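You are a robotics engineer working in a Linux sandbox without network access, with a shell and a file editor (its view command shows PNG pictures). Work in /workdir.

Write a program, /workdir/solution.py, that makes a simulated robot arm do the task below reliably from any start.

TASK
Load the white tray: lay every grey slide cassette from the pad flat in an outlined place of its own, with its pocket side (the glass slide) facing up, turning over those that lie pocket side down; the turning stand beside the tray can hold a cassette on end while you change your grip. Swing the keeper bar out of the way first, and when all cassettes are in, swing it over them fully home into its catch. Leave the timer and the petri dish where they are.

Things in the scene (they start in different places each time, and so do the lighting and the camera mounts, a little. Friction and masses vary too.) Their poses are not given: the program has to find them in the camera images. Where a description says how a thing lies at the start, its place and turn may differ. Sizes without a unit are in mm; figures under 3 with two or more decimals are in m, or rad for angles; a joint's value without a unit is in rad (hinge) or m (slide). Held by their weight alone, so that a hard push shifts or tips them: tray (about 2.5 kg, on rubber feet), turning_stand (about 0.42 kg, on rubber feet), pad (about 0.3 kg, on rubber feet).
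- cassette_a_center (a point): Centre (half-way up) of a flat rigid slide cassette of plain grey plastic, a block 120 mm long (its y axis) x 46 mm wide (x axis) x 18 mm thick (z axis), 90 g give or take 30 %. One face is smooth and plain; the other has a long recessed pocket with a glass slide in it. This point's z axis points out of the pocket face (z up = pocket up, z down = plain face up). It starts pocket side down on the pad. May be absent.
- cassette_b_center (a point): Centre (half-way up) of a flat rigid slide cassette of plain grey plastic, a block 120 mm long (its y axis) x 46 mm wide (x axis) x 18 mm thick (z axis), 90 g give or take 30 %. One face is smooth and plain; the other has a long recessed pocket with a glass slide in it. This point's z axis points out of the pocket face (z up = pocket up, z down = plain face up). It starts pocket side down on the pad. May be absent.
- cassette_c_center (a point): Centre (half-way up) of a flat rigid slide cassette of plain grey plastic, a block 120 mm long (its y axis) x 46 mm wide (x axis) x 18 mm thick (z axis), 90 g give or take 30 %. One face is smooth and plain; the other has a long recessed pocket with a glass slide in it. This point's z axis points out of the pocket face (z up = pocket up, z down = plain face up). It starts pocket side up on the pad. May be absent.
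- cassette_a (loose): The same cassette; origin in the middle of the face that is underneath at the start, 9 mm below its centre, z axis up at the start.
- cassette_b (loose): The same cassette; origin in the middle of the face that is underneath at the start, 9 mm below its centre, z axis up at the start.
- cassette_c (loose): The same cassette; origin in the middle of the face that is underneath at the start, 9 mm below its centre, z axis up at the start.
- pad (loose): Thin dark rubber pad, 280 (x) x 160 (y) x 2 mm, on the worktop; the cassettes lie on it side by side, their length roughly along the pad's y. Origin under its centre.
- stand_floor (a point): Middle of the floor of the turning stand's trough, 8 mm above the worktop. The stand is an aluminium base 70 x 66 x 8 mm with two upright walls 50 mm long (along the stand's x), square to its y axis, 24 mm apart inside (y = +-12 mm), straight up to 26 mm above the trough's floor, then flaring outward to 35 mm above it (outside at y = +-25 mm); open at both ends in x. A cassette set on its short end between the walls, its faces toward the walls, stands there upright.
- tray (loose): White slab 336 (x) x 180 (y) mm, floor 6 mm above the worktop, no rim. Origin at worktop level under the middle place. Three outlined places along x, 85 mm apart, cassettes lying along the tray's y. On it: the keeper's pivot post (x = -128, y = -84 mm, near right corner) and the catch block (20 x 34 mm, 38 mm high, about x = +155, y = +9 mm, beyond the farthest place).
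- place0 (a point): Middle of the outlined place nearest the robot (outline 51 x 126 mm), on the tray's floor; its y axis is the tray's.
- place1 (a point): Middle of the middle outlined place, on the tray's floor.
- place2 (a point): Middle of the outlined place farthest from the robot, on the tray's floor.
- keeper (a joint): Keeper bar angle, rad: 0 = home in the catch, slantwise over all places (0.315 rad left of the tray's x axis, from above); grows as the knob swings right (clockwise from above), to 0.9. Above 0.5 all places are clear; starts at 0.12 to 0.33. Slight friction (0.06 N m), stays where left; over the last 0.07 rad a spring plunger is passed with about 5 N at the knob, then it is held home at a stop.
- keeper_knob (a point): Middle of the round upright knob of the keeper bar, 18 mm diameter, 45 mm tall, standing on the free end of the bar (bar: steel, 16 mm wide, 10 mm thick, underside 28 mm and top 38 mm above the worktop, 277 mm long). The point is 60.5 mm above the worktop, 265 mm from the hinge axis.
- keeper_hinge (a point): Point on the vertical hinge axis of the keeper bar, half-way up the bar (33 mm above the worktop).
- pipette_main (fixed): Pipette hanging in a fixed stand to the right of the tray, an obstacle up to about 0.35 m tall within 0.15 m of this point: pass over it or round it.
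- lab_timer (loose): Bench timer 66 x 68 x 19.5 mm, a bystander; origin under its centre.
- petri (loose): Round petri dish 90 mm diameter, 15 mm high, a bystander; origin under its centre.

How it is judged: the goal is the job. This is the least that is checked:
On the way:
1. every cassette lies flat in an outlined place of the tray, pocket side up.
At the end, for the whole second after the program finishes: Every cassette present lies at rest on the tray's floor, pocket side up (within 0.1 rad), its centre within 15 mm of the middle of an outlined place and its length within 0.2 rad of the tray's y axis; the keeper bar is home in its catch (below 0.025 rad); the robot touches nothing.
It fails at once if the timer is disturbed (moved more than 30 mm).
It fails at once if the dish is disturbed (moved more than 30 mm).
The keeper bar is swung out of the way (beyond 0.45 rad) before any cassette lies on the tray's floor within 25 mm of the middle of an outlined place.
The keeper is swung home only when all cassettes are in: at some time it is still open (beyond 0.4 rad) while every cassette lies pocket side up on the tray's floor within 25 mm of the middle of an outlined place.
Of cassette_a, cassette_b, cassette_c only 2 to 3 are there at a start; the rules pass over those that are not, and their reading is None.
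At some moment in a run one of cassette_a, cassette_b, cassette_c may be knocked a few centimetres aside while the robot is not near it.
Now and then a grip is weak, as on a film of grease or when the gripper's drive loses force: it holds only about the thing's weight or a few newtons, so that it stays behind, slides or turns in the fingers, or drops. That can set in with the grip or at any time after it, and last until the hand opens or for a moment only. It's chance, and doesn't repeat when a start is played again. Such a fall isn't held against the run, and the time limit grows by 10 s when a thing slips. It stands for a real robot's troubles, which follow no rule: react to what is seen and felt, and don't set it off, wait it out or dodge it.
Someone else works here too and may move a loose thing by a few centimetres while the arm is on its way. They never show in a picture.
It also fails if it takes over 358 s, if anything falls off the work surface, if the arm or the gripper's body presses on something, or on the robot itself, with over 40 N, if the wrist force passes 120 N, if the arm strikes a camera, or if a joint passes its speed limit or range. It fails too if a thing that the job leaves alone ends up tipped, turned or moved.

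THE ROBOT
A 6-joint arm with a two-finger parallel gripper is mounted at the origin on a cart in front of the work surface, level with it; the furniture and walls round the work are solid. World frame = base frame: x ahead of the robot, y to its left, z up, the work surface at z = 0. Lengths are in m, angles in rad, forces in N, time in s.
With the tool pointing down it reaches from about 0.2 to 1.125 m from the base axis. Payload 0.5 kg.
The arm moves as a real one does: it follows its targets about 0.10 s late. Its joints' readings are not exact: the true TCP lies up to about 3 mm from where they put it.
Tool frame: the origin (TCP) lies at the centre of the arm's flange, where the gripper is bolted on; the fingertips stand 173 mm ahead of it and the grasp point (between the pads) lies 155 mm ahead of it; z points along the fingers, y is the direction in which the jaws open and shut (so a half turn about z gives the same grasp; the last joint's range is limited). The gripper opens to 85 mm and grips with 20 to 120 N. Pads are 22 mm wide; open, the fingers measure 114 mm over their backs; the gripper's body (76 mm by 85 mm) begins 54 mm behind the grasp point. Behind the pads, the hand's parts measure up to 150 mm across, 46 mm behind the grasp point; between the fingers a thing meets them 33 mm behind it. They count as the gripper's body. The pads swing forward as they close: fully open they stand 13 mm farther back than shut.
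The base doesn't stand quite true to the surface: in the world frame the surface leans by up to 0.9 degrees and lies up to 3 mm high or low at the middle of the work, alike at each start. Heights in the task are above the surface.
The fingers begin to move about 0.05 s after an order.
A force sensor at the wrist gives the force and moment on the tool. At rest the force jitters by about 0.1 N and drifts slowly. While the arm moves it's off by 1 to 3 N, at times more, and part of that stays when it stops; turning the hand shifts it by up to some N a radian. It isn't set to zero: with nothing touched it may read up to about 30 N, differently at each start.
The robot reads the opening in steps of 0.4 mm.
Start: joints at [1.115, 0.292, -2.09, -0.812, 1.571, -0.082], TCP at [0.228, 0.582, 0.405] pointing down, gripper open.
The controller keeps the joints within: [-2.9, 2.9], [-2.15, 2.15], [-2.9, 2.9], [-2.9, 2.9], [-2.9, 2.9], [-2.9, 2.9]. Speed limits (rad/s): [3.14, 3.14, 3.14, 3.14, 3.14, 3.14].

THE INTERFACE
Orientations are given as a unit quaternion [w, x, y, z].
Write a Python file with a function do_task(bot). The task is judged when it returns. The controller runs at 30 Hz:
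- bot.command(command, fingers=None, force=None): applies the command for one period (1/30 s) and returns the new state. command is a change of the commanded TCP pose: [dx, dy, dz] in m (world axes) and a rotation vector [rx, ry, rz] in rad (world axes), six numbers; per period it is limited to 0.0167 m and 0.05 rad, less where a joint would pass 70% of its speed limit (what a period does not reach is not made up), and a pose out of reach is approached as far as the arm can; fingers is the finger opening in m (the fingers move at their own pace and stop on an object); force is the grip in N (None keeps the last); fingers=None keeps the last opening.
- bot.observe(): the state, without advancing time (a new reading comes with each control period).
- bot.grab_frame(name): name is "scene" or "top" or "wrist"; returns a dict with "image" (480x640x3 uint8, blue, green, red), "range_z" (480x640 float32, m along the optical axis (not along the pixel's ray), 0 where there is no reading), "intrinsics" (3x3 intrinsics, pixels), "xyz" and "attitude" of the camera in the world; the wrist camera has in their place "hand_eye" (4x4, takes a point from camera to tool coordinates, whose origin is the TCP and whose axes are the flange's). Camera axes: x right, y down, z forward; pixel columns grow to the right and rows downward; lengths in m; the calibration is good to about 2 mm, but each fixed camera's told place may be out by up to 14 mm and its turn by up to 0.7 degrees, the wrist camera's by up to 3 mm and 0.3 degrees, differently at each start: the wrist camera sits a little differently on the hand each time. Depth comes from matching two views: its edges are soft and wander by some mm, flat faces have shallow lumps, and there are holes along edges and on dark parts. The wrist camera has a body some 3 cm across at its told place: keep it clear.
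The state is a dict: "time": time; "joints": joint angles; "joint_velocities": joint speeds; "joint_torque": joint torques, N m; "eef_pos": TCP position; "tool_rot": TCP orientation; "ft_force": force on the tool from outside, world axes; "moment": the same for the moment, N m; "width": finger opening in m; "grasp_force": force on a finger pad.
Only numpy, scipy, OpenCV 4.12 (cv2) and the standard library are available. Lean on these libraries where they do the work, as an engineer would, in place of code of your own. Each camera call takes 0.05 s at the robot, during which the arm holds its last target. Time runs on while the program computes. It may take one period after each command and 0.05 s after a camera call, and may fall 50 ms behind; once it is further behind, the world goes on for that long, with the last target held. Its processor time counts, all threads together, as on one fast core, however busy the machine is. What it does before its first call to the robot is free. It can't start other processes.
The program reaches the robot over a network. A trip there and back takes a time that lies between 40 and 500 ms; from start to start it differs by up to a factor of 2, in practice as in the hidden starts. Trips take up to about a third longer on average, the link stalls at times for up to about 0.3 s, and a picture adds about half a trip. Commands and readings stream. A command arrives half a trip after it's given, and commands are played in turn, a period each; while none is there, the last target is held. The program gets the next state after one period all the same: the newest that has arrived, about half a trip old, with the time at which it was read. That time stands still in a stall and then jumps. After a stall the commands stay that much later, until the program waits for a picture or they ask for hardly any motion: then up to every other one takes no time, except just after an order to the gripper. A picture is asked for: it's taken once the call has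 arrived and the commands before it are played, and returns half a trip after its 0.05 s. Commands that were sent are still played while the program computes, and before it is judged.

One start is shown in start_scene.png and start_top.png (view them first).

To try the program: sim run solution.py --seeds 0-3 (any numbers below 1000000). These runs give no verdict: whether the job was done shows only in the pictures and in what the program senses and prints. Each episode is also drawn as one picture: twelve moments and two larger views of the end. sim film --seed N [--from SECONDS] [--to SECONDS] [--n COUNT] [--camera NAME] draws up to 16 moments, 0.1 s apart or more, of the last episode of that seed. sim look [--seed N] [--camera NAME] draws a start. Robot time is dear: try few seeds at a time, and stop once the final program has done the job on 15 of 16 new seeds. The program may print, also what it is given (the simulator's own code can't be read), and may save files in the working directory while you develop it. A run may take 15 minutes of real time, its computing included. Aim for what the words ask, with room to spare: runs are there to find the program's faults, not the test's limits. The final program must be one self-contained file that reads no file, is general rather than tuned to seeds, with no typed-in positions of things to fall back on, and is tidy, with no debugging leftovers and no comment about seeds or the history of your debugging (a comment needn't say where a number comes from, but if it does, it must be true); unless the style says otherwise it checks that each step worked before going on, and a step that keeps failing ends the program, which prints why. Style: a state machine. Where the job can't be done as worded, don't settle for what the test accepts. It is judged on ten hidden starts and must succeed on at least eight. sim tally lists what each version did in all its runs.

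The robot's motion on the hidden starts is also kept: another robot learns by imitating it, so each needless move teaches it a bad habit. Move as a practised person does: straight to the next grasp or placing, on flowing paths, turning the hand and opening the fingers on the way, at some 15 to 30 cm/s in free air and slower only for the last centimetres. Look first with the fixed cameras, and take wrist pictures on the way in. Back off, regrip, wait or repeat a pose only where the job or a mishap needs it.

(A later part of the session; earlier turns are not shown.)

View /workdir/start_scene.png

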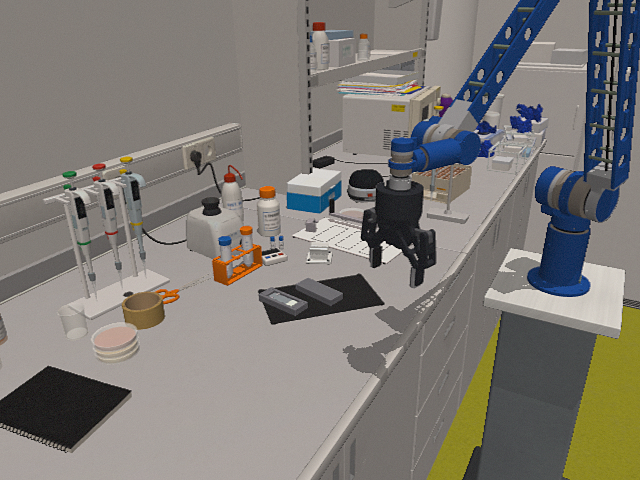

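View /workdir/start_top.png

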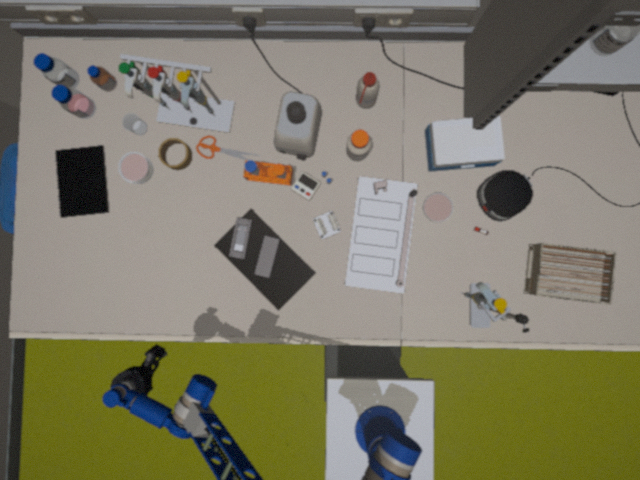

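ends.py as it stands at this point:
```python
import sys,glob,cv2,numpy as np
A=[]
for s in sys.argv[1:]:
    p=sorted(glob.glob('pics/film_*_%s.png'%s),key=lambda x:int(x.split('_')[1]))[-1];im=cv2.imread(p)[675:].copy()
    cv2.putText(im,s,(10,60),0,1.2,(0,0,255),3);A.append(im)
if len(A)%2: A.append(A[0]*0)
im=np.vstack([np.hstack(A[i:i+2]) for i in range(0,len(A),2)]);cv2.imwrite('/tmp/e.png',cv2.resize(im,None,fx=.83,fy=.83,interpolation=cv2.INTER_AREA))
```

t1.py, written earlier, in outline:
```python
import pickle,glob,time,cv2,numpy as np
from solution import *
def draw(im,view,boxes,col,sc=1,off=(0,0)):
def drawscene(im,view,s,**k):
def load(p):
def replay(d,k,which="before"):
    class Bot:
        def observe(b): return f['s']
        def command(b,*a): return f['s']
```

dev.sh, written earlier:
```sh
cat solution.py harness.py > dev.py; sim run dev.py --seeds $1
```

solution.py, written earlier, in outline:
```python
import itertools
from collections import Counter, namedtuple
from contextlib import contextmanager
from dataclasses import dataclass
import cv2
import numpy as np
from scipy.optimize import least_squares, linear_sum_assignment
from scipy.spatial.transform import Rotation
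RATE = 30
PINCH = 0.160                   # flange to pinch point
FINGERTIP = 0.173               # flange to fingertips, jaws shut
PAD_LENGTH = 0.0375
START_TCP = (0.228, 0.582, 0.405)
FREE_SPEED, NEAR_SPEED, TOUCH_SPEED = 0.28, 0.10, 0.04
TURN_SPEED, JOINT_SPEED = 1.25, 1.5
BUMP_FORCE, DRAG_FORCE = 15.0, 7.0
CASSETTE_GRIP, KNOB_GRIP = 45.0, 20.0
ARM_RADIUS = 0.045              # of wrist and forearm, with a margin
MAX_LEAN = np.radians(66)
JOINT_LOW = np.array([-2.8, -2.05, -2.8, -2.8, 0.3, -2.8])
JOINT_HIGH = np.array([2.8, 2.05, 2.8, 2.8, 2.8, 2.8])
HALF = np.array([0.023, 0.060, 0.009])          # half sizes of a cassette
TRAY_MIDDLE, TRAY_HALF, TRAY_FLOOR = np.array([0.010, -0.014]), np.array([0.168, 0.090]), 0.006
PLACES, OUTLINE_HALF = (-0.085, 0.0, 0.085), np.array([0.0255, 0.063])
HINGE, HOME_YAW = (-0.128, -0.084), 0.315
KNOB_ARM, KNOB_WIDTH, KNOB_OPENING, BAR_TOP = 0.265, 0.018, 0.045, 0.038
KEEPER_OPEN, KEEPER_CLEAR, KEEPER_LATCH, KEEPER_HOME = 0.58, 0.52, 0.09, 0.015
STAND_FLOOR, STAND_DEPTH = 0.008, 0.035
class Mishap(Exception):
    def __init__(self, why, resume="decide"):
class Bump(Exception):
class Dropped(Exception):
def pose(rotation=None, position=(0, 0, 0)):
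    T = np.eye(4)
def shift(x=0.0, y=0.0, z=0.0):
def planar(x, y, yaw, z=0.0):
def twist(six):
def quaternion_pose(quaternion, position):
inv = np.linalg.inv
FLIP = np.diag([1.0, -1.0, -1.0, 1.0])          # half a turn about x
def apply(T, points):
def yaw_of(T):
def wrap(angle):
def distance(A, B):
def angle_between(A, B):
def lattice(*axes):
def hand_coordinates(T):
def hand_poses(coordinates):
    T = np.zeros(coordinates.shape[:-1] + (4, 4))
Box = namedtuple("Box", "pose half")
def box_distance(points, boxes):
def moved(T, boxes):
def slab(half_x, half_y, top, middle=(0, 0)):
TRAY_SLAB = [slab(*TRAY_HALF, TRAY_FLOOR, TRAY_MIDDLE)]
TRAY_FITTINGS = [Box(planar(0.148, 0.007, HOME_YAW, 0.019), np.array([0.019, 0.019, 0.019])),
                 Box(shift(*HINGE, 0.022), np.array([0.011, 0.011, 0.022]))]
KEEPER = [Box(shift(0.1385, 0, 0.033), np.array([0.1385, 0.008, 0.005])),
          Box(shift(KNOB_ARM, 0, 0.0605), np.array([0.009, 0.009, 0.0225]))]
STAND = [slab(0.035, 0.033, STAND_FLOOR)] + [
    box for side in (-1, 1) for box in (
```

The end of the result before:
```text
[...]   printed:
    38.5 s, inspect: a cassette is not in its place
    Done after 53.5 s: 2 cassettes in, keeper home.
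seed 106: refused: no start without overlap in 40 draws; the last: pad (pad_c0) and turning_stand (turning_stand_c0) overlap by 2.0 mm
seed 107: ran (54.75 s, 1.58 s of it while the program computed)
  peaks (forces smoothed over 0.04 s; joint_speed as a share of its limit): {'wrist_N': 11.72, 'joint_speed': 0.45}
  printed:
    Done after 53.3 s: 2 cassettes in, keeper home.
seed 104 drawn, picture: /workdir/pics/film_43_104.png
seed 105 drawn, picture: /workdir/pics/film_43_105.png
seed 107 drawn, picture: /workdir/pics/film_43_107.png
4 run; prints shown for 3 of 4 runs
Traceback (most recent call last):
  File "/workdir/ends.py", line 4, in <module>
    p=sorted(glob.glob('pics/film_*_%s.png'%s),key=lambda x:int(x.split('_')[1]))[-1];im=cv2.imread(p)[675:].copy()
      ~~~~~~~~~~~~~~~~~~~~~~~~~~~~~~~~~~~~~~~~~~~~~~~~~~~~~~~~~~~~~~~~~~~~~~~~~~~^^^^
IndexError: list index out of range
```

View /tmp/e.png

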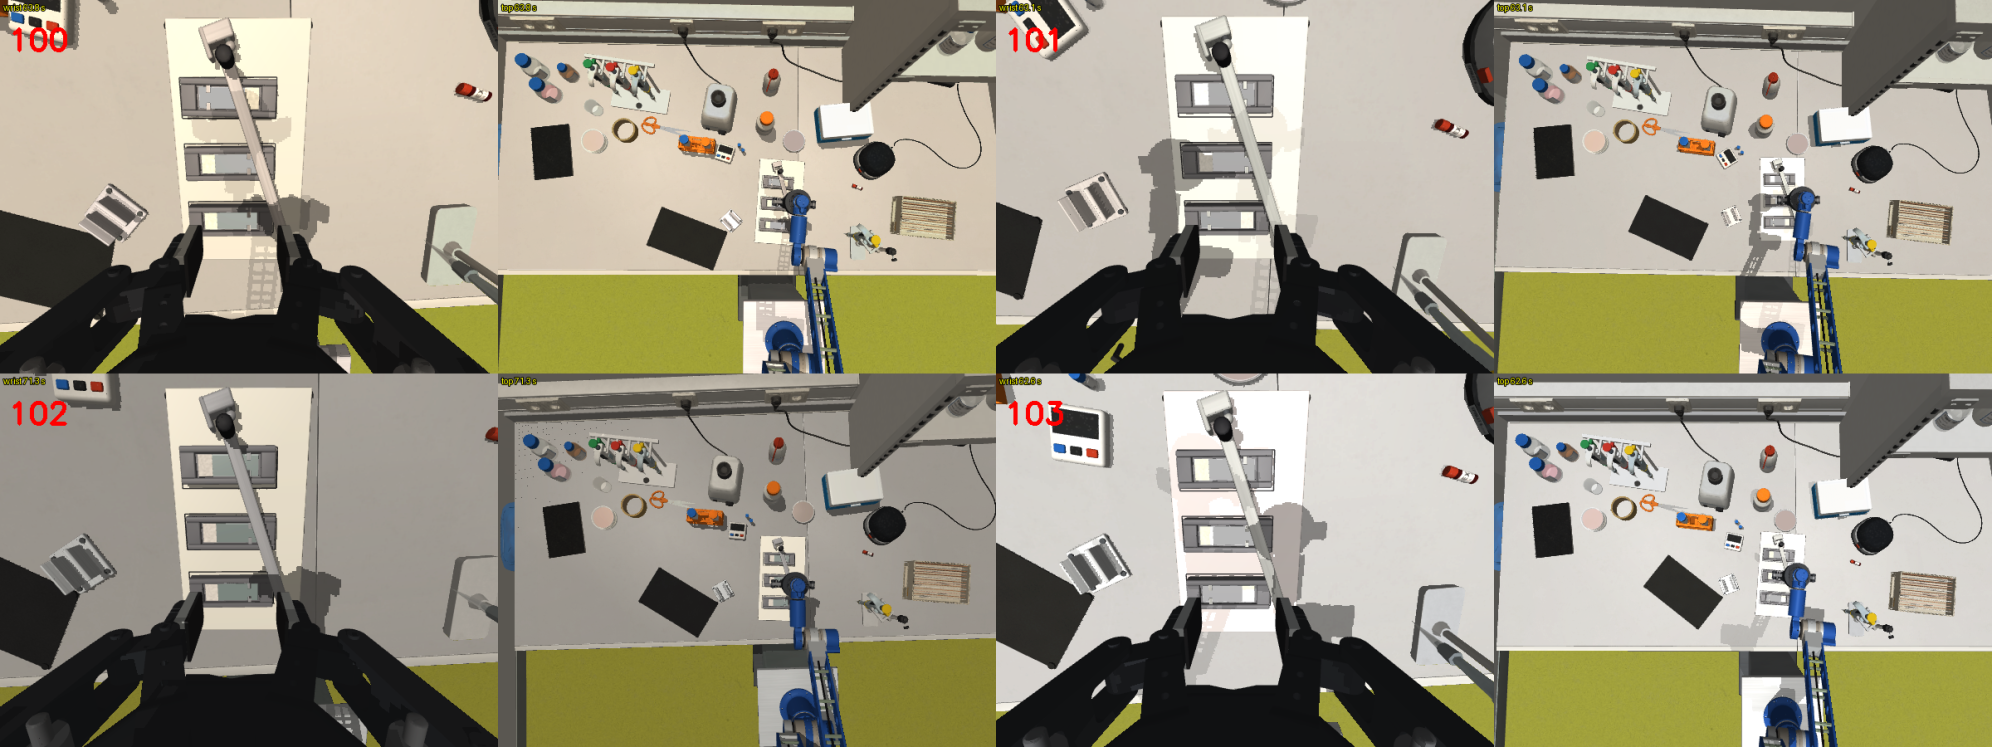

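```bash
cd /workdir && python3 ends.py 104 105 107; sh dev.sh 104; python3 show.py runs/27_*
```

View /tmp/e.png

View /tmp/a.png

```text
seed 104: ran (86.17 s, 4.31 s of it while the program computed)
  peaks (forces smoothed over 0.04 s; joint_speed as a share of its limit): {'wrist_N': 26.67, 'joint_speed': 0.49}; upsets: ['cassette_a knocked at 35.8 s']
  printed:
    57.4 s, nudge: a cassette was hemmed in and had to be nudged
    58.1 s, reach: bumped into something on the way
    60.0 s, reach: no room for the fingers at this cassette
    65.2 s, nudge: a cassette was hemmed in and had to be nudged
    70.4 s, carry: the cassette turned in the jaws, or its target moved or is taken
    73.2 s, set_down: the cassette bumped on the way down
    76.1 s, set_down: the cassette bumped on the way down
    79.0 s, set_down: the cassette bumped on the way down
    80.2 s, carry: the cassette turned in the jaws, or its target moved or is taken
    81.8 s, carry: can't make out the cassette in the jaws and its target
    82.8 s, carry: can't make out the cassette in the jaws and its target
    83.8 s, carry: can't make out the cassette in the jaws and its target
    84.8 s, carry: can't make out the cassette in the jaws and its target
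    Stopped: carry keeps failing: can't make out the cassette in the jaws and its target
    /workdir/runs/27_3209.pkl keeper 0.5161 [[4.6, -2.6, 15.1, -0.002, 1], [87.1, 0.5, 15.2, 0.001, 1], [-71.2, 113.0, 264.1, -0.4, 1]]
seed 104 drawn, picture: /workdir/pics/film_44_104.png
1 run
0.0 survey 
0.0 open_keeper 
7.5 reach [350.  342.   16.1] [-8.  0.  0.] open 0.068 tray
11.0 grasp [363.4 335.   16.4] [-3. -0. -0.] open 0.068 tray
12.6 carry 
15.2 set_down [525.8  67.4  19.9] [-96.  -0.  -0.] open 0.068 tray
16.4 reach [374.5 420.5  20.7] [  1. -35.  -0.] open 0.068 stand
19.3 grasp [376.2 419.9  20.8] [  1. -35.  -0.] open 0.068 stand
20.8 carry 
23.8 set_down [451.6 223.1  97.1] [-68.  55.  -0.] open 0.068 stand
25.3 reach [444.7 240.4  96. ] [-68. -55.   0.] open 0.068 tray
28.4 grasp [444.7 239.7  96.5] [-69. -55.  -0.] open 0.068 tray
29.8 carry 
32.5 set_down [439.3  49.9  25.3] [-96.  35.   0.] open 0.068 tray
33.8 reach [430.9 500.5  20.8] [ -3. -35.   0.] open 0.068 stand
37.2 grasp [433.5 500.5  20.7] [ -2. -35.  -0.] open 0.068 stand
38.7 carry 
41.6 set_down [451.8 223.1  97.6] [-68.  55.   0.] open 0.068 stand
43.1 reach [444.9 240.5  96. ] [-68. -55.   0.] open 0.068 tray
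46.1 grasp [446.  240.   96.6] [-68. -55.   0.] open 0.068 tray
47.7 carry 
50.5 set_down [609.3  30.2  25.7] [-96.  35.   0.] open 0.06 tray
51.9 nudge 
57.4 PRINT 57.4 s, nudge: a cassette was hemmed in and had to be nudged
57.4 reach [490.3 137.8  24.6] [-96. -35.   0.] open 0.068 tray
58.1 PRINT 58.1 s, reach: bumped into something on the way
58.1 reach [490.3 137.8  24.6] [-96. -35.   0.] open 0.068 tray
60.0 PRINT 60.0 s, reach: no room for the fingers at this cassette
60.0 nudge 
65.2 PRINT 65.2 s, nudge: a cassette was hemmed in and had to be nudged
65.2 reach [491.8 159.2  20.2] [-97.  -0.  -0.] open 0.068 tray
67.1 grasp [495.  158.3  20.3] [-97.   0.  -0.] open 0.068 tray
68.9 carry 
70.4 PRINT 70.4 s, carry: the cassette turned in the jaws, or its target moved or is taken
70.4 carry 
71.6 set_down [494.8 156.   20.5] [-97.   0.  -0.] open 0.068 back
73.2 PRINT 73.2 s, set_down: the cassette bumped on the way down
73.2 carry 
74.3 set_down [495.  157.8  18.7] [-97.  13.  -0.] open 0.068 back
76.1 PRINT 76.1 s, set_down: the cassette bumped on the way down
76.1 carry 
77.3 set_down [495.  157.9  17.7] [-97.  22.  -0.] open 0.068 back
79.0 PRINT 79.0 s, set_down: the cassette bumped on the way down
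79.0 carry 
80.2 PRINT 80.2 s, carry: the cassette turned in the jaws, or its target moved or is taken
80.2 carry 
81.8 PRINT 81.8 s, carry: can't make out the cassette in the jaws and its target
81.8 carry 
82.8 PRINT 82.8 s, carry: can't make out the cassette in the jaws and its target
82.8 carry 
83.8 PRINT 83.8 s, carry: can't make out the cassette in the jaws and its target
83.8 carry 
84.8 PRINT 84.8 s, carry: can't make out the cassette in the jaws and its target
84.8 PRINT Stopped: carry keeps failing: can't make out the cassette in the jaws and its target
84.8 PRINT /workdir/runs/27_3209.pkl keeper 0.5161 [[4.6, -2.6, 15.1, -0.002, 1], [87.1, 0.5, 15.2, 0.001, 1], [-71.2, 113.0, 264.1, -0.4, 1]]
```

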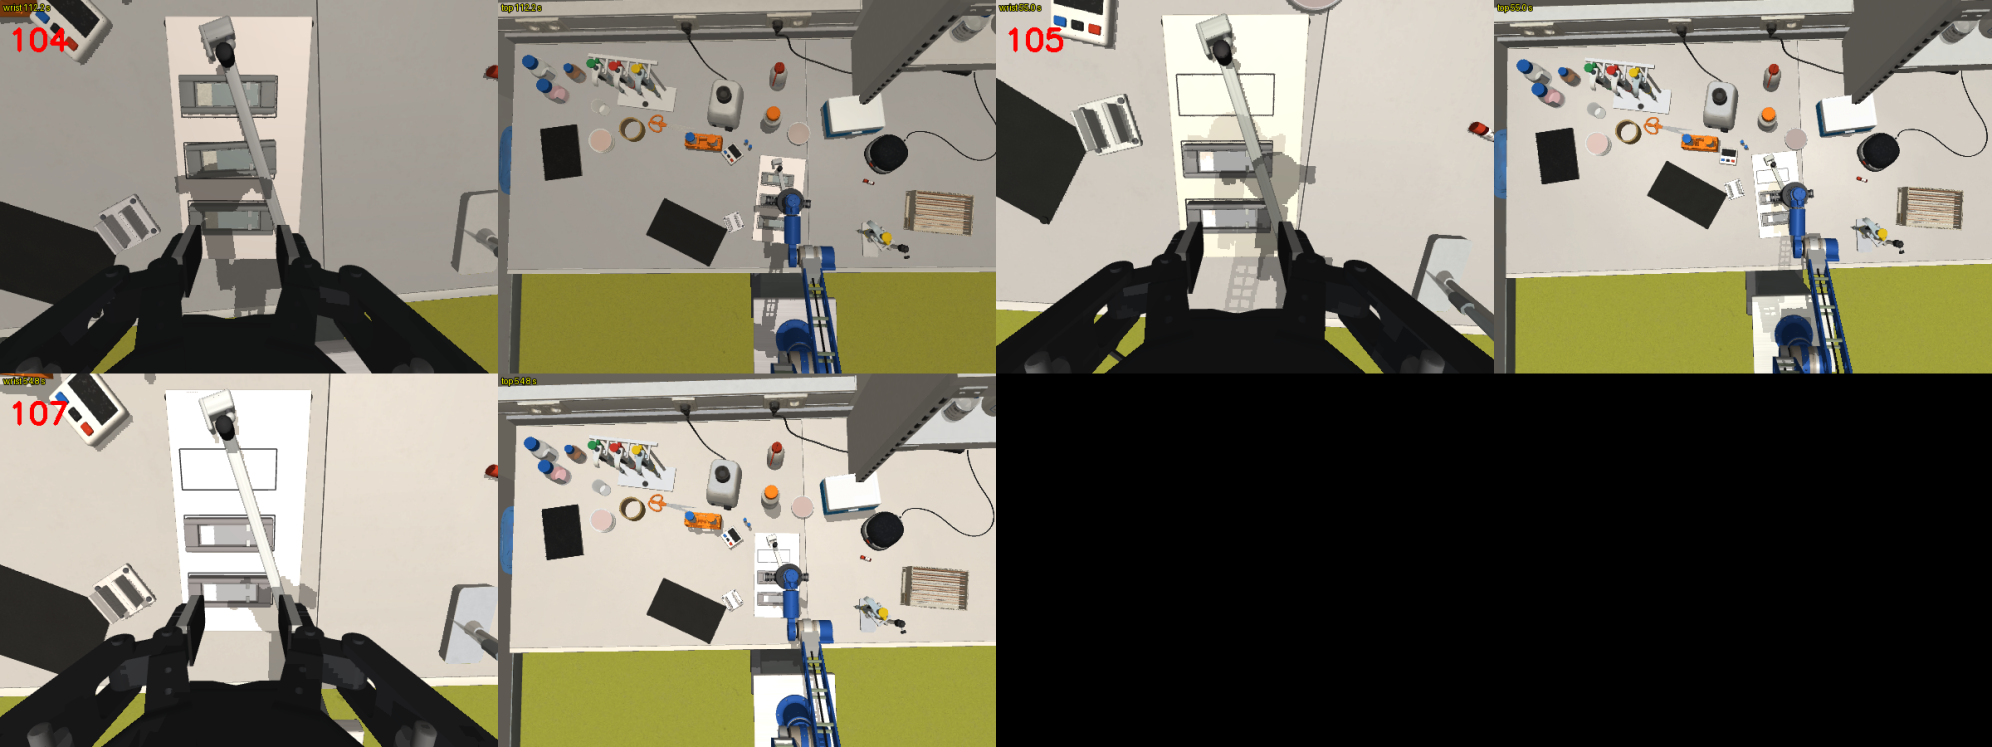

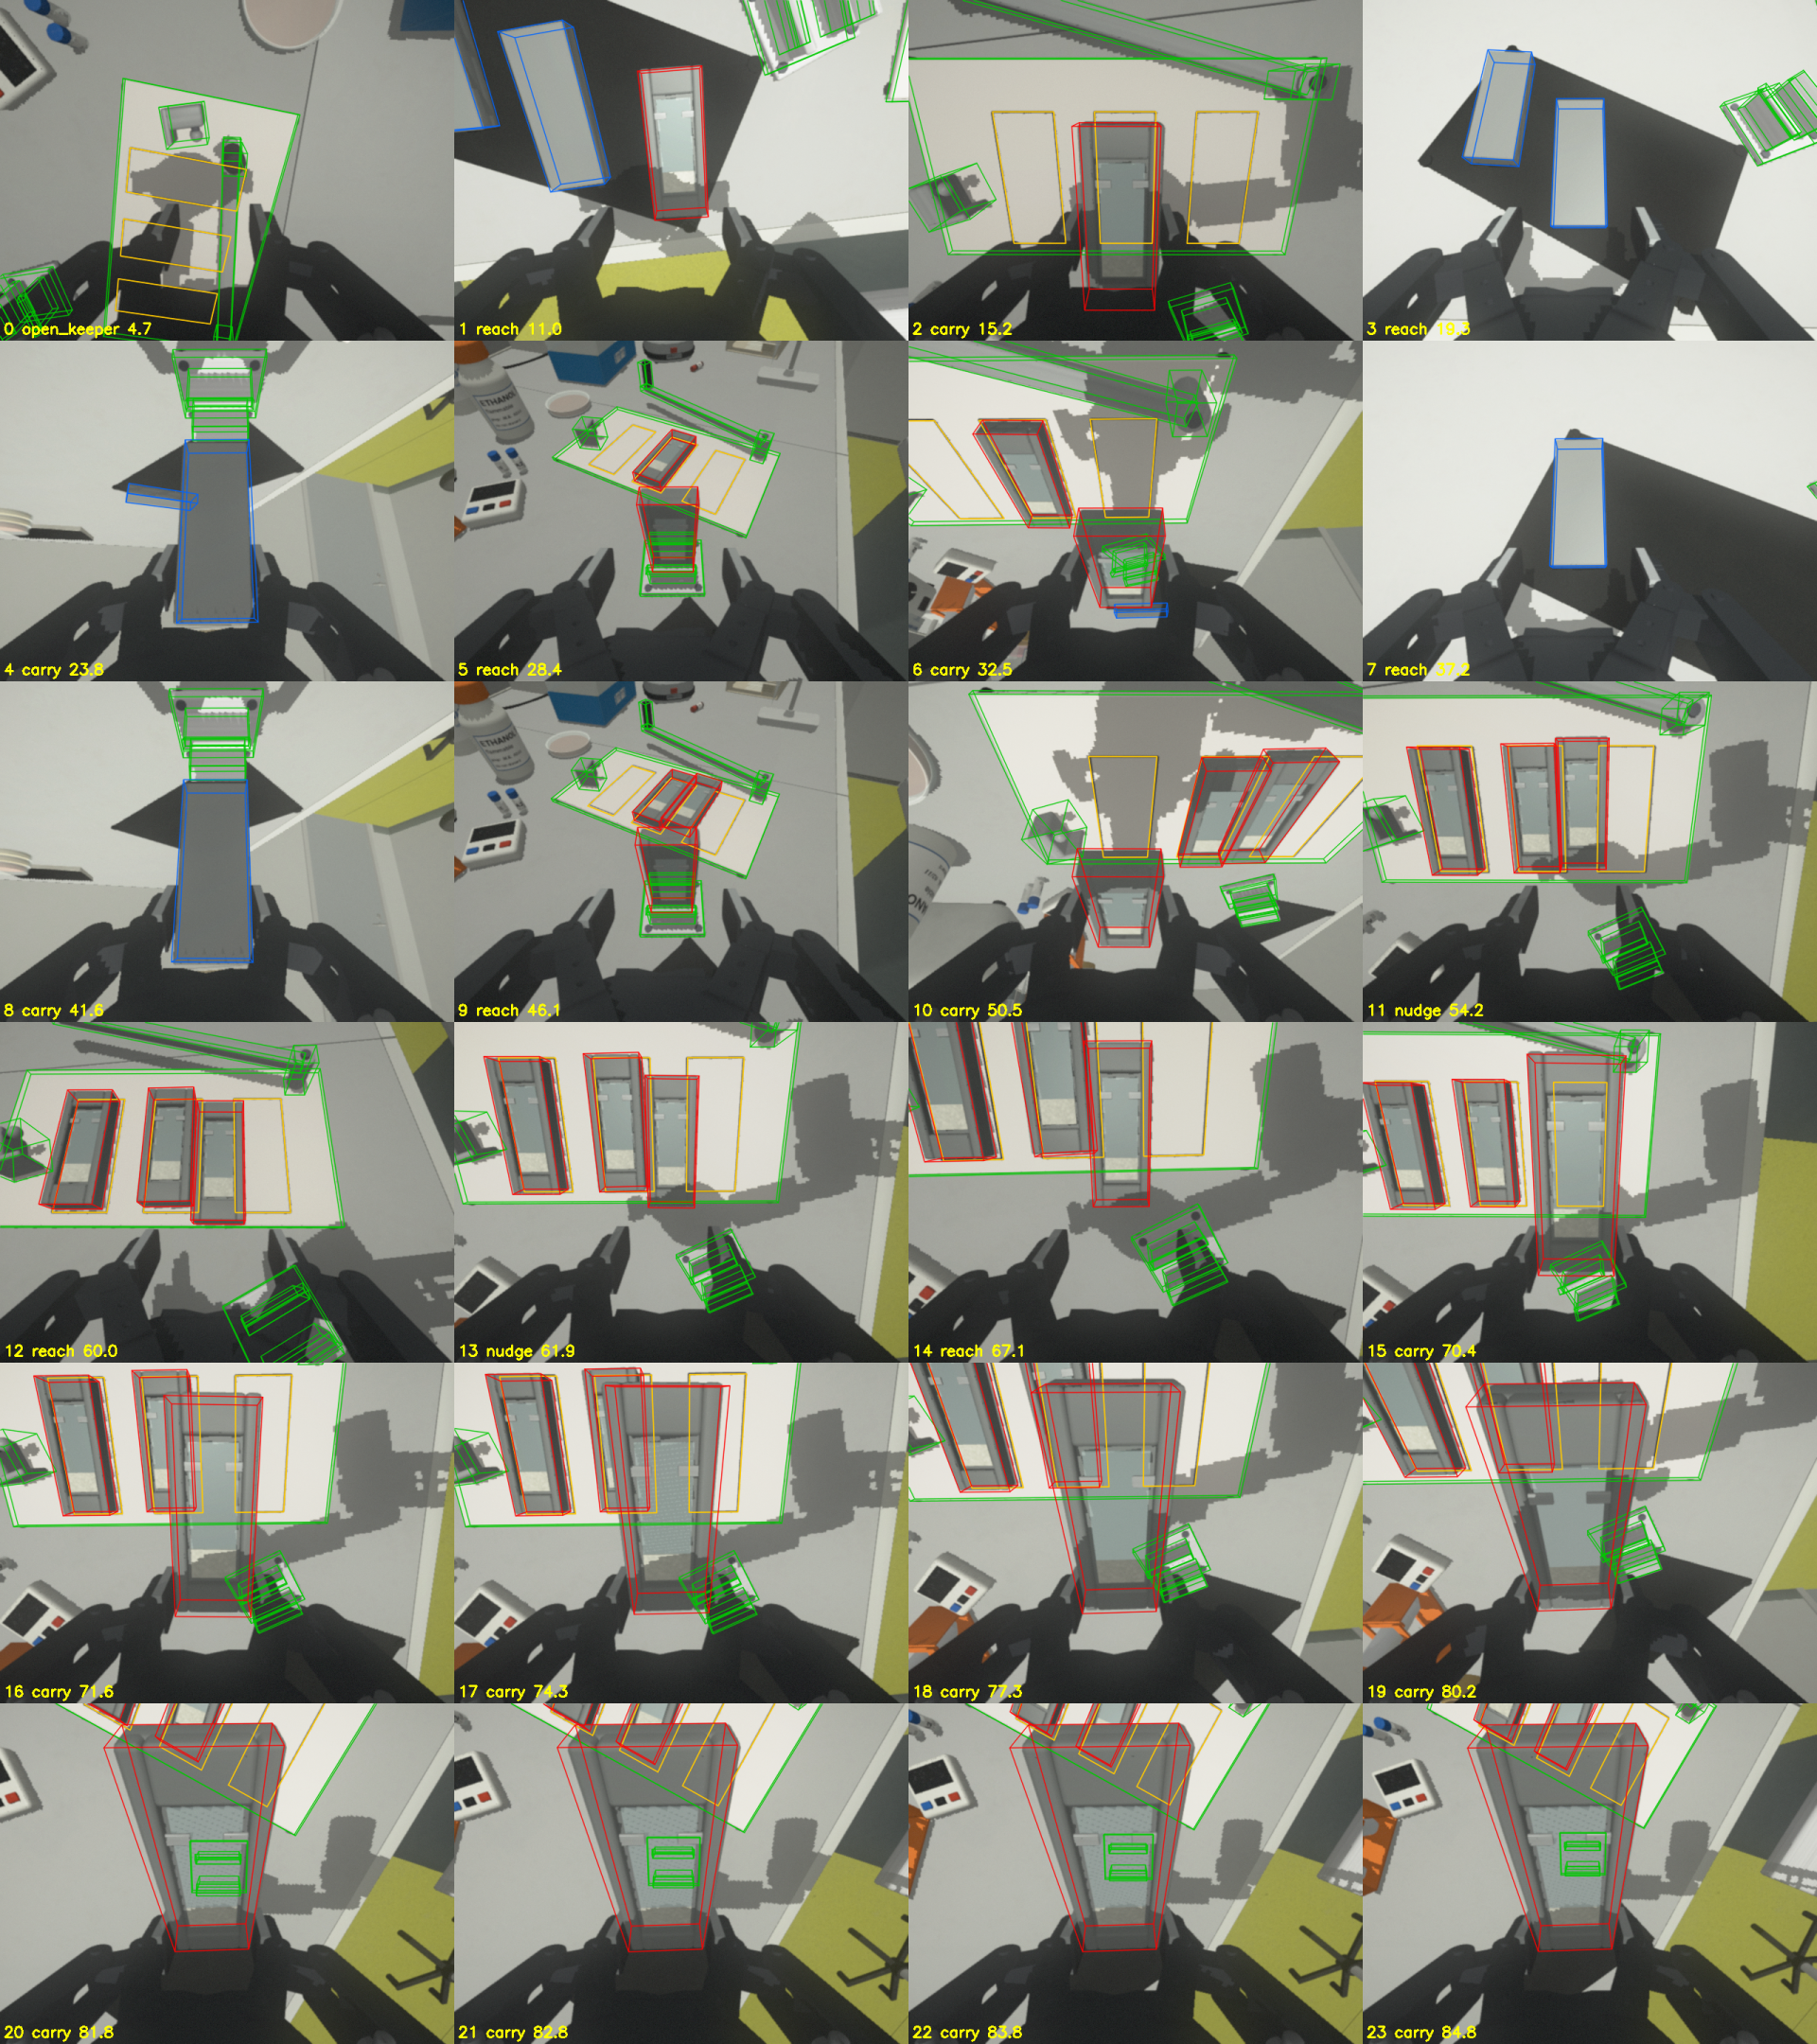

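```bash
cd /workdir && cat num.py; python3 num.py runs/27_* 54.2 58.6 | awk 'NR%2==0'; python3 - <<'E'
from t1 import *
import solution as S
np.set_printoptions(suppress=True,precision=3,linewidth=200)
d=load(glob.glob('runs/27_*')[0])
print([round(s['after']['keeper'],3) for s in d['shots']])
for k in (11,13):
    s,V,arm=replay(d,k,'after');s.update_cassettes(V);c=s.cassettes[2]
    print([(inv(s.tray)@c.pose)[:3,3] for c in s.cassettes])
    na=S.nudges_along
    def f(*a):
        r=list(na(*a))
        for n in r: print('  ',round(n.cost,2),n.drags,(inv(s.tray)@n.result)[:2,3],hand_coordinates(inv(s.tray)@n.first))
        return r
    S.nudges_along=f;n=plan_nudge(s,arm.hand,c,True);S.nudges_along=na;print('->',n.cost,n.drags,(inv(s.tray)@n.result)[:2,3])
E
```

```text
import sys
from t1 import *
np.set_printoptions(suppress=True,linewidth=200)
d=load(sys.argv[1]);a,b=map(float,sys.argv[2:4]);L=d['log'];F0=L[0][0]['ft_force']
T=quaternion_pose(L[0][0]['tool_rot'],L[0][0]['eef_pos']);print(d['fix'][:3,3])
for sh in d['shots']:
    s=d['frames'][sh['i']]['s']
    if a<s['time']<b: print('shot',s['time'],((quaternion_pose(s['tool_rot'],s['eef_pos'])@shift(z=.16))[:3,3]*1e3).round(1),abs(s['joint_velocities']).max().round(3),sh['bench'][:3,2].round(4),sh['bench'][2,3])
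for s,c,f,n in L:
    T=pose(Rotation.from_rotvec(c[3:]).as_matrix()@T[:3,:3],T[:3,3]+c[:3])
    if a<s['time']<b: print('%.3f'%s['time'],((T@shift(z=.16))[:3,3]*1e3).round(1),((quaternion_pose(s['tool_rot'],s['eef_pos'])@shift(z=.16))[:3,3]*1e3).round(1),abs(s['joint_velocities']).max().round(3),(s['ft_force']-F0).round(1),round(s['width']*1e3,1),round(s['grasp_force'],1),f)
54.892 [490.9 110.2 118.1] [491.  110.2 119.4] 0.004 [-0.9 -0.3  0.2] 50.0 0.0 None
54.950 [490.8 109.3 117. ] [491.  110.2 119.4] 0.003 [-0.9 -0.3  0.3] 50.0 0.0 None
55.033 [490.3 106.1 113. ] [491.  110.2 119.4] 0.005 [-1.  -0.3 -0. ] 50.0 0.0 None
55.083 [489.2  99.6 104.7] [491.  110.2 119.4] 0.003 [-1.2 -0.3 -0.1] 50.0 0.0 0.02
55.167 [487.6  90.1  92.6] [490.5 110.1 119.2] 0.171 [-1.6  0.7 -0. ] 50.0 0.0 None
55.233 [486.   79.8  79.4] [491.  107.6 117.1] 0.362 [-1.8  0.1  1.5] 48.5 0.0 None
55.300 [484.6  71.5  68.2] [490.4 101.4 109.6] 0.484 [-1.3  0.1  0.4] 39.4 0.0 None
55.367 [483.8  66.5  60.4] [488.9  93.1  98.8] 0.575 [-0.8  0.  -0.2] 29.2 0.0 None
55.425 [483.4  64.6  55.7] [487.4  85.   88.1] 0.574 [-1.2 -1.1 -0.5] 20.9 0.0 None
55.500 [483.3  64.3  52.7] [485.4  75.7  75. ] 0.442 [-0.9 -1.5 -0.8] 20.1 0.0 None
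55.550 [483.3  64.3  50. ] [484.3  71.3  68.2] 0.336 [-2.2 -1.5 -0.3] 20.1 0.0 None
55.633 [483.3  64.4  47.4] [483.7  67.6  60.8] 0.209 [-1.1 -0.3 -0.1] 20.1 0.0 None
55.700 [483.3  64.4  44.7] [483.8  66.5  57. ] 0.159 [-0.8 -1.   0. ] 20.1 0.0 None
55.758 [483.2  64.4  42. ] [484.   66.1  54.2] 0.141 [-1.2 -0.8  0.6] 20.1 0.0 None
55.825 [483.2  64.5  39.5] [484.   65.8  51.1] 0.136 [-0.9 -0.3  0.7] 20.1 0.0 None
55.892 [483.2  64.5  37.3] [483.9  65.4  47.9] 0.133 [-1.5 -0.6  0.5] 20.1 0.0 None
55.900 [483.2  64.5  35.8] [483.9  65.4  47.5] 0.137 [-1.4 -0.2  0.3] 20.1 0.0 None
55.900 [483.2  64.5  35.1] [483.9  65.4  47.5] 0.137 [-1.4 -0.2  0.3] 20.1 0.0 None
56.092 [483.2  64.5  34.9] [483.2  64.7  39.8] 0.041 [-1.3 -0.2 -0.4] 20.1 0.0 None
56.150 [483.2  64.5  34.9] [483.1  64.6  39.3] 0.03 [-1.   0.1  0.3] 20.1 0.0 None
56.225 [483.2  64.5  34.7] [483.3  64.5  38.5] 0.061 [-0.9 -0.4  0.1] 20.1 0.0 None
56.300 [483.2  64.5  34.5] [483.3  64.4  37.1] 0.046 [-1.1  0.   0.1] 20.1 0.0 None
56.367 [483.2  64.6  34.4] [483.7  64.4  36.9] 0.024 [-3.4 -0.7  7.2] 20.1 3.5 None
56.433 [483.2  64.8  34.4] [483.8  64.4  36.9] 0.011 [-4.2 -0.6  8.6] 20.1 4.2 None
56.500 [483.3  65.5  34.4] [483.8  64.4  36.9] 0.008 [-4.7 -0.3 10. ] 20.1 4.8 None
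56.558 [483.4  67.   34.4] [484.   64.4  36.9] 0.012 [-4.2 -0.3  9.7] 20.1 4.8 None
56.625 [483.7  69.2  34.4] [484.   64.4  36.9] 0.001 [-4.8 -0.4 10.3] 20.1 5.1 None
56.700 [483.9  71.8  34.5] [484.   64.4  36.9] 0.002 [-4.5 -0.7 10.4] 20.1 5.1 None
56.758 [484.2  74.5  34.5] [484.   64.4  36.9] 0.033 [-4.7 -0.9 10.4] 20.1 5.1 None
56.825 [484.5  77.1  34.5] [484.1  64.7  36.9] 0.064 [-1.4 -2.9  7.3] 20.1 3.6 None
56.900 [484.8  79.8  34.5] [483.9  66.6  37. ] 0.074 [-0.7 -2.3  7.8] 20.1 3.7 None
56.950 [485.   82.4  34.5] [483.7  68.2  37. ] 0.076 [-1.4 -2.6  8.4] 20.1 4.1 None
57.025 [485.3  85.1  34.6] [483.5  70.9  37. ] 0.079 [-1.4 -2.4  8. ] 20.1 3.7 None
57.092 [485.6  87.7  34.6] [483.7  73.5  37. ] 0.08 [-1.1 -2.8  8.4] 20.1 4.0 None
57.158 [485.8  89.9  34.6] [484.   76.1  37.1] 0.083 [-1.5 -3.   7.9] 20.1 4.0 None
57.233 [486.   91.4  34.6] [484.3  79.   37.1] 0.081 [-1.4 -2.5  7.8] 20.1 3.9 None
57.292 [486.1  92.2  34.6] [484.6  81.3  37.2] 0.077 [-1.6 -2.6  7.9] 20.1 3.9 None
57.358 [486.1  92.4  34.6] [484.9  83.6  37.2] 0.064 [-1.5 -2.7  7.6] 20.1 3.8 None
57.425 [486.1  92.4  34.6] [485.   85.5  37.2] 0.045 [-1.2 -2.6  7.4] 20.1 3.7 None
57.500 [486.1  92.4  34.8] [485.2  86.9  37.2] 0.023 [-1.4 -2.6  7.2] 20.1 3.7 None
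57.558 [486.1  92.4  35.9] [485.2  87.3  37.2] 0.013 [-1.5 -2.8  7.3] 20.1 3.6 None
57.633 [486.1  92.3  38.7] [485.2  87.5  37.2] 0.005 [-1.2 -2.9  7.9] 20.1 3.8 None
57.692 [486.2  92.3  43.5] [485.2  87.5  37.2] 0.016 [-1.4 -2.7 10.3] 20.1 4.9 None
57.758 [486.2  92.2  49.6] [485.3  87.5  37.2] 0.057 [-1.7 -2.9 16.6] 20.1 8.2 None
57.825 [486.2  92.2  46.4] [484.3  87.5  37.4] 0.253 [-0.2 -0.8  1.6] 20.1 0.7 None
57.892 [486.2  92.3  40.9] [482.5  87.5  39.4] 0.25 [-1.1 -0.6 -0.3] 20.1 0.0 None
57.958 [486.1  92.4  37. ] [482.8  88.3  43.9] 0.1 [-1.7 -0.7  0.9] 20.1 0.0 None
58.025 [486.1  92.4  35.2] [483.   89.2  44.3] 0.118 [-2.3 -0.8 -0. ] 20.1 0.0 None
58.083 [486.1  92.4  34.7] [484.6  90.1  43.6] 0.2 [-1.2 -0.7  1. ] 20.1 0.0 None
58.158 [486.1  92.4  34.8] [485.6  91.   40.6] 0.118 [-1.5 -0.3 -0.7] 20.1 0.0 None
58.233 [486.1  92.4  35.9] [485.8  91.6  38.3] 0.063 [-1.5 -0.2 -0.5] 20.1 0.0 None
58.300 [486.1  92.3  38.7] [486.   92.   37.3] 0.027 [-2.8 -1.   5. ] 20.1 2.7 None
58.367 [486.2  92.3  43.5] [486.2  92.2  37.3] 0.008 [-1.6 -0.7  1.2] 20.1 0.6 None
58.425 [486.2  92.2  49.7] [486.4  92.3  37.4] 0.019 [-1.   0.1  0.3] 20.1 0.0 None
58.483 [486.3  92.1  56.3] [486.   92.3  37.4] 0.197 [-1.  -0.1 -0.5] 20.1 0.0 None
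58.558 [486.4  92.3  62.8] [484.8  92.3  40.2] 0.231 [-1.5 -0.2 -0.9] 20.1 0.0 None
[0.151, 0.58, 0.567, 0.567, 0.567, 0.567, 0.588, 0.588, 0.588, 0.588, 0.572, 0.572, 0.572, 0.572, 0.572, 0.516, 0.516, 0.516, 0.516, 0.516, 0.516, 0.516, 0.516, 0.516]
[array([ 0.002, -0.003,  0.015]), array([0.085, 0.   , 0.015]), array([-0.045, -0.007,  0.015])]
   1.19 False [-0.045 -0.035] [-0.045  0.072  0.026  4.714  0.     0.   ]
   2.23 False [-0.045 -0.035] [-0.045  0.072  0.029  4.714  0.35  -0.   ]
   3.35 False [-0.045 -0.035] [-0.045  0.072  0.026  1.572  0.     0.   ]
   4.42 False [-0.045 -0.035] [-0.045  0.072  0.029  1.572  0.35  -0.   ]
   4.15 True [-0.045 -0.035] [-0.045 -0.007  0.037 -1.57   0.     0.   ]
   5.28 True [-0.045 -0.035] [-0.045 -0.007  0.04  -1.57   0.35  -0.   ]
   6.35 True [-0.045 -0.035] [-0.045 -0.007  0.037 -4.711  0.     0.   ]
   7.42 True [-0.045 -0.035] [-0.045 -0.007  0.04  -4.711  0.35   0.   ]
   1.61 False [-0.045 -0.049] [-0.045  0.072  0.026  4.714  0.     0.   ]
   2.65 False [-0.045 -0.049] [-0.045  0.072  0.029  4.714  0.35  -0.   ]
   3.77 False [-0.045 -0.049] [-0.045  0.072  0.026  1.572  0.     0.   ]
   4.84 False [-0.045 -0.049] [-0.045  0.072  0.029  1.572  0.35  -0.   ]
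   4.57 True [-0.045 -0.049] [-0.045 -0.007  0.037 -1.57   0.     0.   ]
   5.7 True [-0.045 -0.049] [-0.045 -0.007  0.04  -1.57   0.35  -0.   ]
   6.77 True [-0.045 -0.049] [-0.045 -0.007  0.037 -4.711  0.     0.   ]
   7.84 True [-0.045 -0.049] [-0.045 -0.007  0.04  -4.711  0.35   0.   ]
   2.15 False [-0.044 -0.067] [-0.045  0.072  0.026  4.714  0.     0.   ]
   3.19 False [-0.044 -0.067] [-0.045  0.072  0.029  4.714  0.35  -0.   ]
   4.31 False [-0.044 -0.067] [-0.045  0.072  0.026  1.572  0.     0.   ]
   5.38 False [-0.044 -0.067] [-0.045  0.072  0.029  1.572  0.35  -0.   ]
   5.11 True [-0.044 -0.067] [-0.045 -0.007  0.037 -1.57   0.     0.   ]
   6.24 True [-0.044 -0.067] [-0.045 -0.007  0.04  -1.57   0.35  -0.   ]
   7.31 True [-0.044 -0.067] [-0.045 -0.007  0.037 -4.711  0.     0.   ]
   8.38 True [-0.044 -0.067] [-0.045 -0.007  0.04  -4.711  0.35   0.   ]
   4.15 True [-0.045  0.021] [-0.045 -0.007  0.037 -1.57   0.     0.   ]
   5.28 True [-0.045  0.021] [-0.045 -0.007  0.04  -1.57   0.35  -0.   ]
   6.35 True [-0.045  0.021] [-0.045 -0.007  0.037 -4.711  0.     0.   ]
   7.42 True [-0.045  0.021] [-0.045 -0.007  0.04  -4.711  0.35   0.   ]
   4.57 True [-0.045  0.035] [-0.045 -0.007  0.037 -1.57   0.     0.   ]
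   5.7 True [-0.045  0.035] [-0.045 -0.007  0.04  -1.57   0.35  -0.   ]
   6.77 True [-0.045  0.035] [-0.045 -0.007  0.037 -4.711  0.     0.   ]
   7.84 True [-0.045  0.035] [-0.045 -0.007  0.04  -4.711  0.35   0.   ]
   5.11 True [-0.045  0.053] [-0.045 -0.007  0.037 -1.57   0.     0.   ]
   6.24 True [-0.045  0.053] [-0.045 -0.007  0.04  -1.57   0.35  -0.   ]
   7.31 True [-0.045  0.053] [-0.045 -0.007  0.037 -4.711  0.     0.   ]
   8.38 True [-0.045  0.053] [-0.045 -0.007  0.04  -4.711  0.35   0.   ]
   4.15 True [-0.073 -0.007] [-0.045 -0.007  0.037 -1.57   0.     0.   ]
   5.28 True [-0.073 -0.007] [-0.045 -0.007  0.04  -1.57   0.35  -0.   ]
   6.35 True [-0.073 -0.007] [-0.045 -0.007  0.037 -4.711  0.     0.   ]
   7.42 True [-0.073 -0.007] [-0.045 -0.007  0.04  -4.711  0.35   0.   ]
   4.57 True [-0.087 -0.007] [-0.045 -0.007  0.037 -1.57   0.     0.   ]
   5.7 True [-0.087 -0.007] [-0.045 -0.007  0.04  -1.57   0.35  -0.   ]
   6.77 True [-0.087 -0.007] [-0.045 -0.007  0.037 -4.711  0.     0.   ]
   7.84 True [-0.087 -0.007] [-0.045 -0.007  0.04  -4.711  0.35   0.   ]
   5.11 True [-0.105 -0.007] [-0.045 -0.007  0.037 -1.57   0.     0.   ]
   6.24 True [-0.105 -0.007] [-0.045 -0.007  0.04  -1.57   0.35  -0.   ]
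   7.31 True [-0.105 -0.007] [-0.045 -0.007  0.037 -4.711  0.     0.   ]
   8.38 True [-0.105 -0.007] [-0.045 -0.007  0.04  -4.711  0.35   0.   ]
-> 4.153803632758758 True [-0.045  0.021]
[array([ 0.004, -0.003,  0.015]), array([ 0.087, -0.   ,  0.015]), array([-0.045,  0.015,  0.015])]
   3.35 False [-0.044  0.043] [-0.045 -0.064  0.026 -4.722  0.     0.   ]
   4.41 False [-0.044  0.043] [-0.045 -0.064  0.029 -4.722  0.35   0.   ]
   1.41 False [-0.044  0.043] [-0.045 -0.064  0.026 -1.58   0.     0.   ]
   2.52 False [-0.044  0.043] [-0.045 -0.064  0.029 -1.58   0.35   0.   ]
   6.35 True [-0.044  0.043] [-0.045  0.015  0.037  1.561  0.     0.   ]
   7.41 True [-0.044  0.043] [-0.045  0.015  0.04   1.561  0.35   0.   ]
   4.16 True [-0.044  0.043] [-0.045  0.015  0.037  4.703  0.     0.   ]
   5.29 True [-0.044  0.043] [-0.045  0.015  0.04   4.703  0.35   0.   ]
   3.77 False [-0.044  0.057] [-0.045 -0.064  0.026 -4.722  0.     0.   ]
   4.83 False [-0.044  0.057] [-0.045 -0.064  0.029 -4.722  0.35   0.   ]
   1.83 False [-0.044  0.057] [-0.045 -0.064  0.026 -1.58   0.     0.   ]
   2.94 False [-0.044  0.057] [-0.045 -0.064  0.029 -1.58   0.35   0.   ]
   6.77 True [-0.044  0.057] [-0.045  0.015  0.037  1.561  0.     0.   ]
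   7.83 True [-0.044  0.057] [-0.045  0.015  0.04   1.561  0.35   0.   ]
   4.58 True [-0.044  0.057] [-0.045  0.015  0.037  4.703  0.     0.   ]
   5.71 True [-0.044  0.057] [-0.045  0.015  0.04   4.703  0.35   0.   ]
   4.31 False [-0.044  0.075] [-0.045 -0.064  0.026 -4.722  0.     0.   ]
   5.37 False [-0.044  0.075] [-0.045 -0.064  0.029 -4.722  0.35   0.   ]
   2.37 False [-0.044  0.075] [-0.045 -0.064  0.026 -1.58   0.     0.   ]
   3.48 False [-0.044  0.075] [-0.045 -0.064  0.029 -1.58   0.35   0.   ]
   7.31 True [-0.044  0.075] [-0.045  0.015  0.037  1.561  0.     0.   ]
   8.37 True [-0.044  0.075] [-0.045  0.015  0.04   1.561  0.35   0.   ]
   5.12 True [-0.044  0.075] [-0.045  0.015  0.037  4.703  0.     0.   ]
   6.25 True [-0.044  0.075] [-0.045  0.015  0.04   4.703  0.35   0.   ]
   6.35 True [-0.073  0.015] [-0.045  0.015  0.037  1.561  0.     0.   ]
   7.41 True [-0.073  0.015] [-0.045  0.015  0.04   1.561  0.35   0.   ]
   4.16 True [-0.073  0.015] [-0.045  0.015  0.037  4.703  0.     0.   ]
   5.29 True [-0.073  0.015] [-0.045  0.015  0.04   4.703  0.35   0.   ]
   6.77 True [-0.087  0.015] [-0.045  0.015  0.037  1.561  0.     0.   ]
   7.83 True [-0.087  0.015] [-0.045  0.015  0.04   1.561  0.35   0.   ]
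   4.58 True [-0.087  0.015] [-0.045  0.015  0.037  4.703  0.     0.   ]
   5.71 True [-0.087  0.015] [-0.045  0.015  0.04   4.703  0.35   0.   ]
   7.31 True [-0.105  0.015] [-0.045  0.015  0.037  1.561  0.     0.   ]
   8.37 True [-0.105  0.015] [-0.045  0.015  0.04   1.561  0.35   0.   ]
   5.12 True [-0.105  0.015] [-0.045  0.015  0.037  4.703  0.     0.   ]
   6.25 True [-0.105  0.015] [-0.045  0.015  0.04   4.703  0.35   0.   ]
   1.19 False [-0.045 -0.013] [-0.044  0.094  0.026  4.703  0.     0.   ]
   2.23 False [-0.045 -0.013] [-0.044  0.094  0.029  4.703  0.35   0.   ]
   3.35 False [-0.045 -0.013] [-0.044  0.094  0.026  1.561  0.     0.   ]
   4.41 False [-0.045 -0.013] [-0.044  0.094  0.029  1.561  0.35   0.   ]
   6.35 True [-0.045 -0.013] [-0.045  0.015  0.037  1.561  0.     0.   ]
   7.41 True [-0.045 -0.013] [-0.045  0.015  0.04   1.561  0.35   0.   ]
   4.16 True [-0.045 -0.013] [-0.045  0.015  0.037  4.703  0.     0.   ]
   5.29 True [-0.045 -0.013] [-0.045  0.015  0.04   4.703  0.35   0.   ]
   1.61 False [-0.045 -0.027] [-0.044  0.094  0.026  4.703  0.     0.   ]
   2.65 False [-0.045 -0.027] [-0.044  0.094  0.029  4.703  0.35   0.   ]
   3.77 False [-0.045 -0.027] [-0.044  0.094  0.026  1.561  0.     0.   ]
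   4.83 False [-0.045 -0.027] [-0.044  0.094  0.029  1.561  0.35   0.   ]
   6.77 True [-0.045 -0.027] [-0.045  0.015  0.037  1.561  0.     0.   ]
   7.83 True [-0.045 -0.027] [-0.045  0.015  0.04   1.561  0.35   0.   ]
   4.58 True [-0.045 -0.027] [-0.045  0.015  0.037  4.703  0.     0.   ]
   5.71 True [-0.045 -0.027] [-0.045  0.015  0.04   4.703  0.35   0.   ]
   2.15 False [-0.045 -0.045] [-0.044  0.094  0.026  4.703  0.     0.   ]
   3.19 False [-0.045 -0.045] [-0.044  0.094  0.029  4.703  0.35   0.   ]
   4.31 False [-0.045 -0.045] [-0.044  0.094  0.026  1.561  0.     0.   ]
   5.37 False [-0.045 -0.045] [-0.044  0.094  0.029  1.561  0.35   0.   ]
   7.31 True [-0.045 -0.045] [-0.045  0.015  0.037  1.561  0.     0.   ]
   8.37 True [-0.045 -0.045] [-0.045  0.015  0.04   1.561  0.35   0.   ]
   5.12 True [-0.045 -0.045] [-0.045  0.015  0.037  4.703  0.     0.   ]
   6.25 True [-0.045 -0.045] [-0.045  0.015  0.04   4.703  0.35   0.   ]
-> 1.4063846520042689 False [-0.044  0.043]
```

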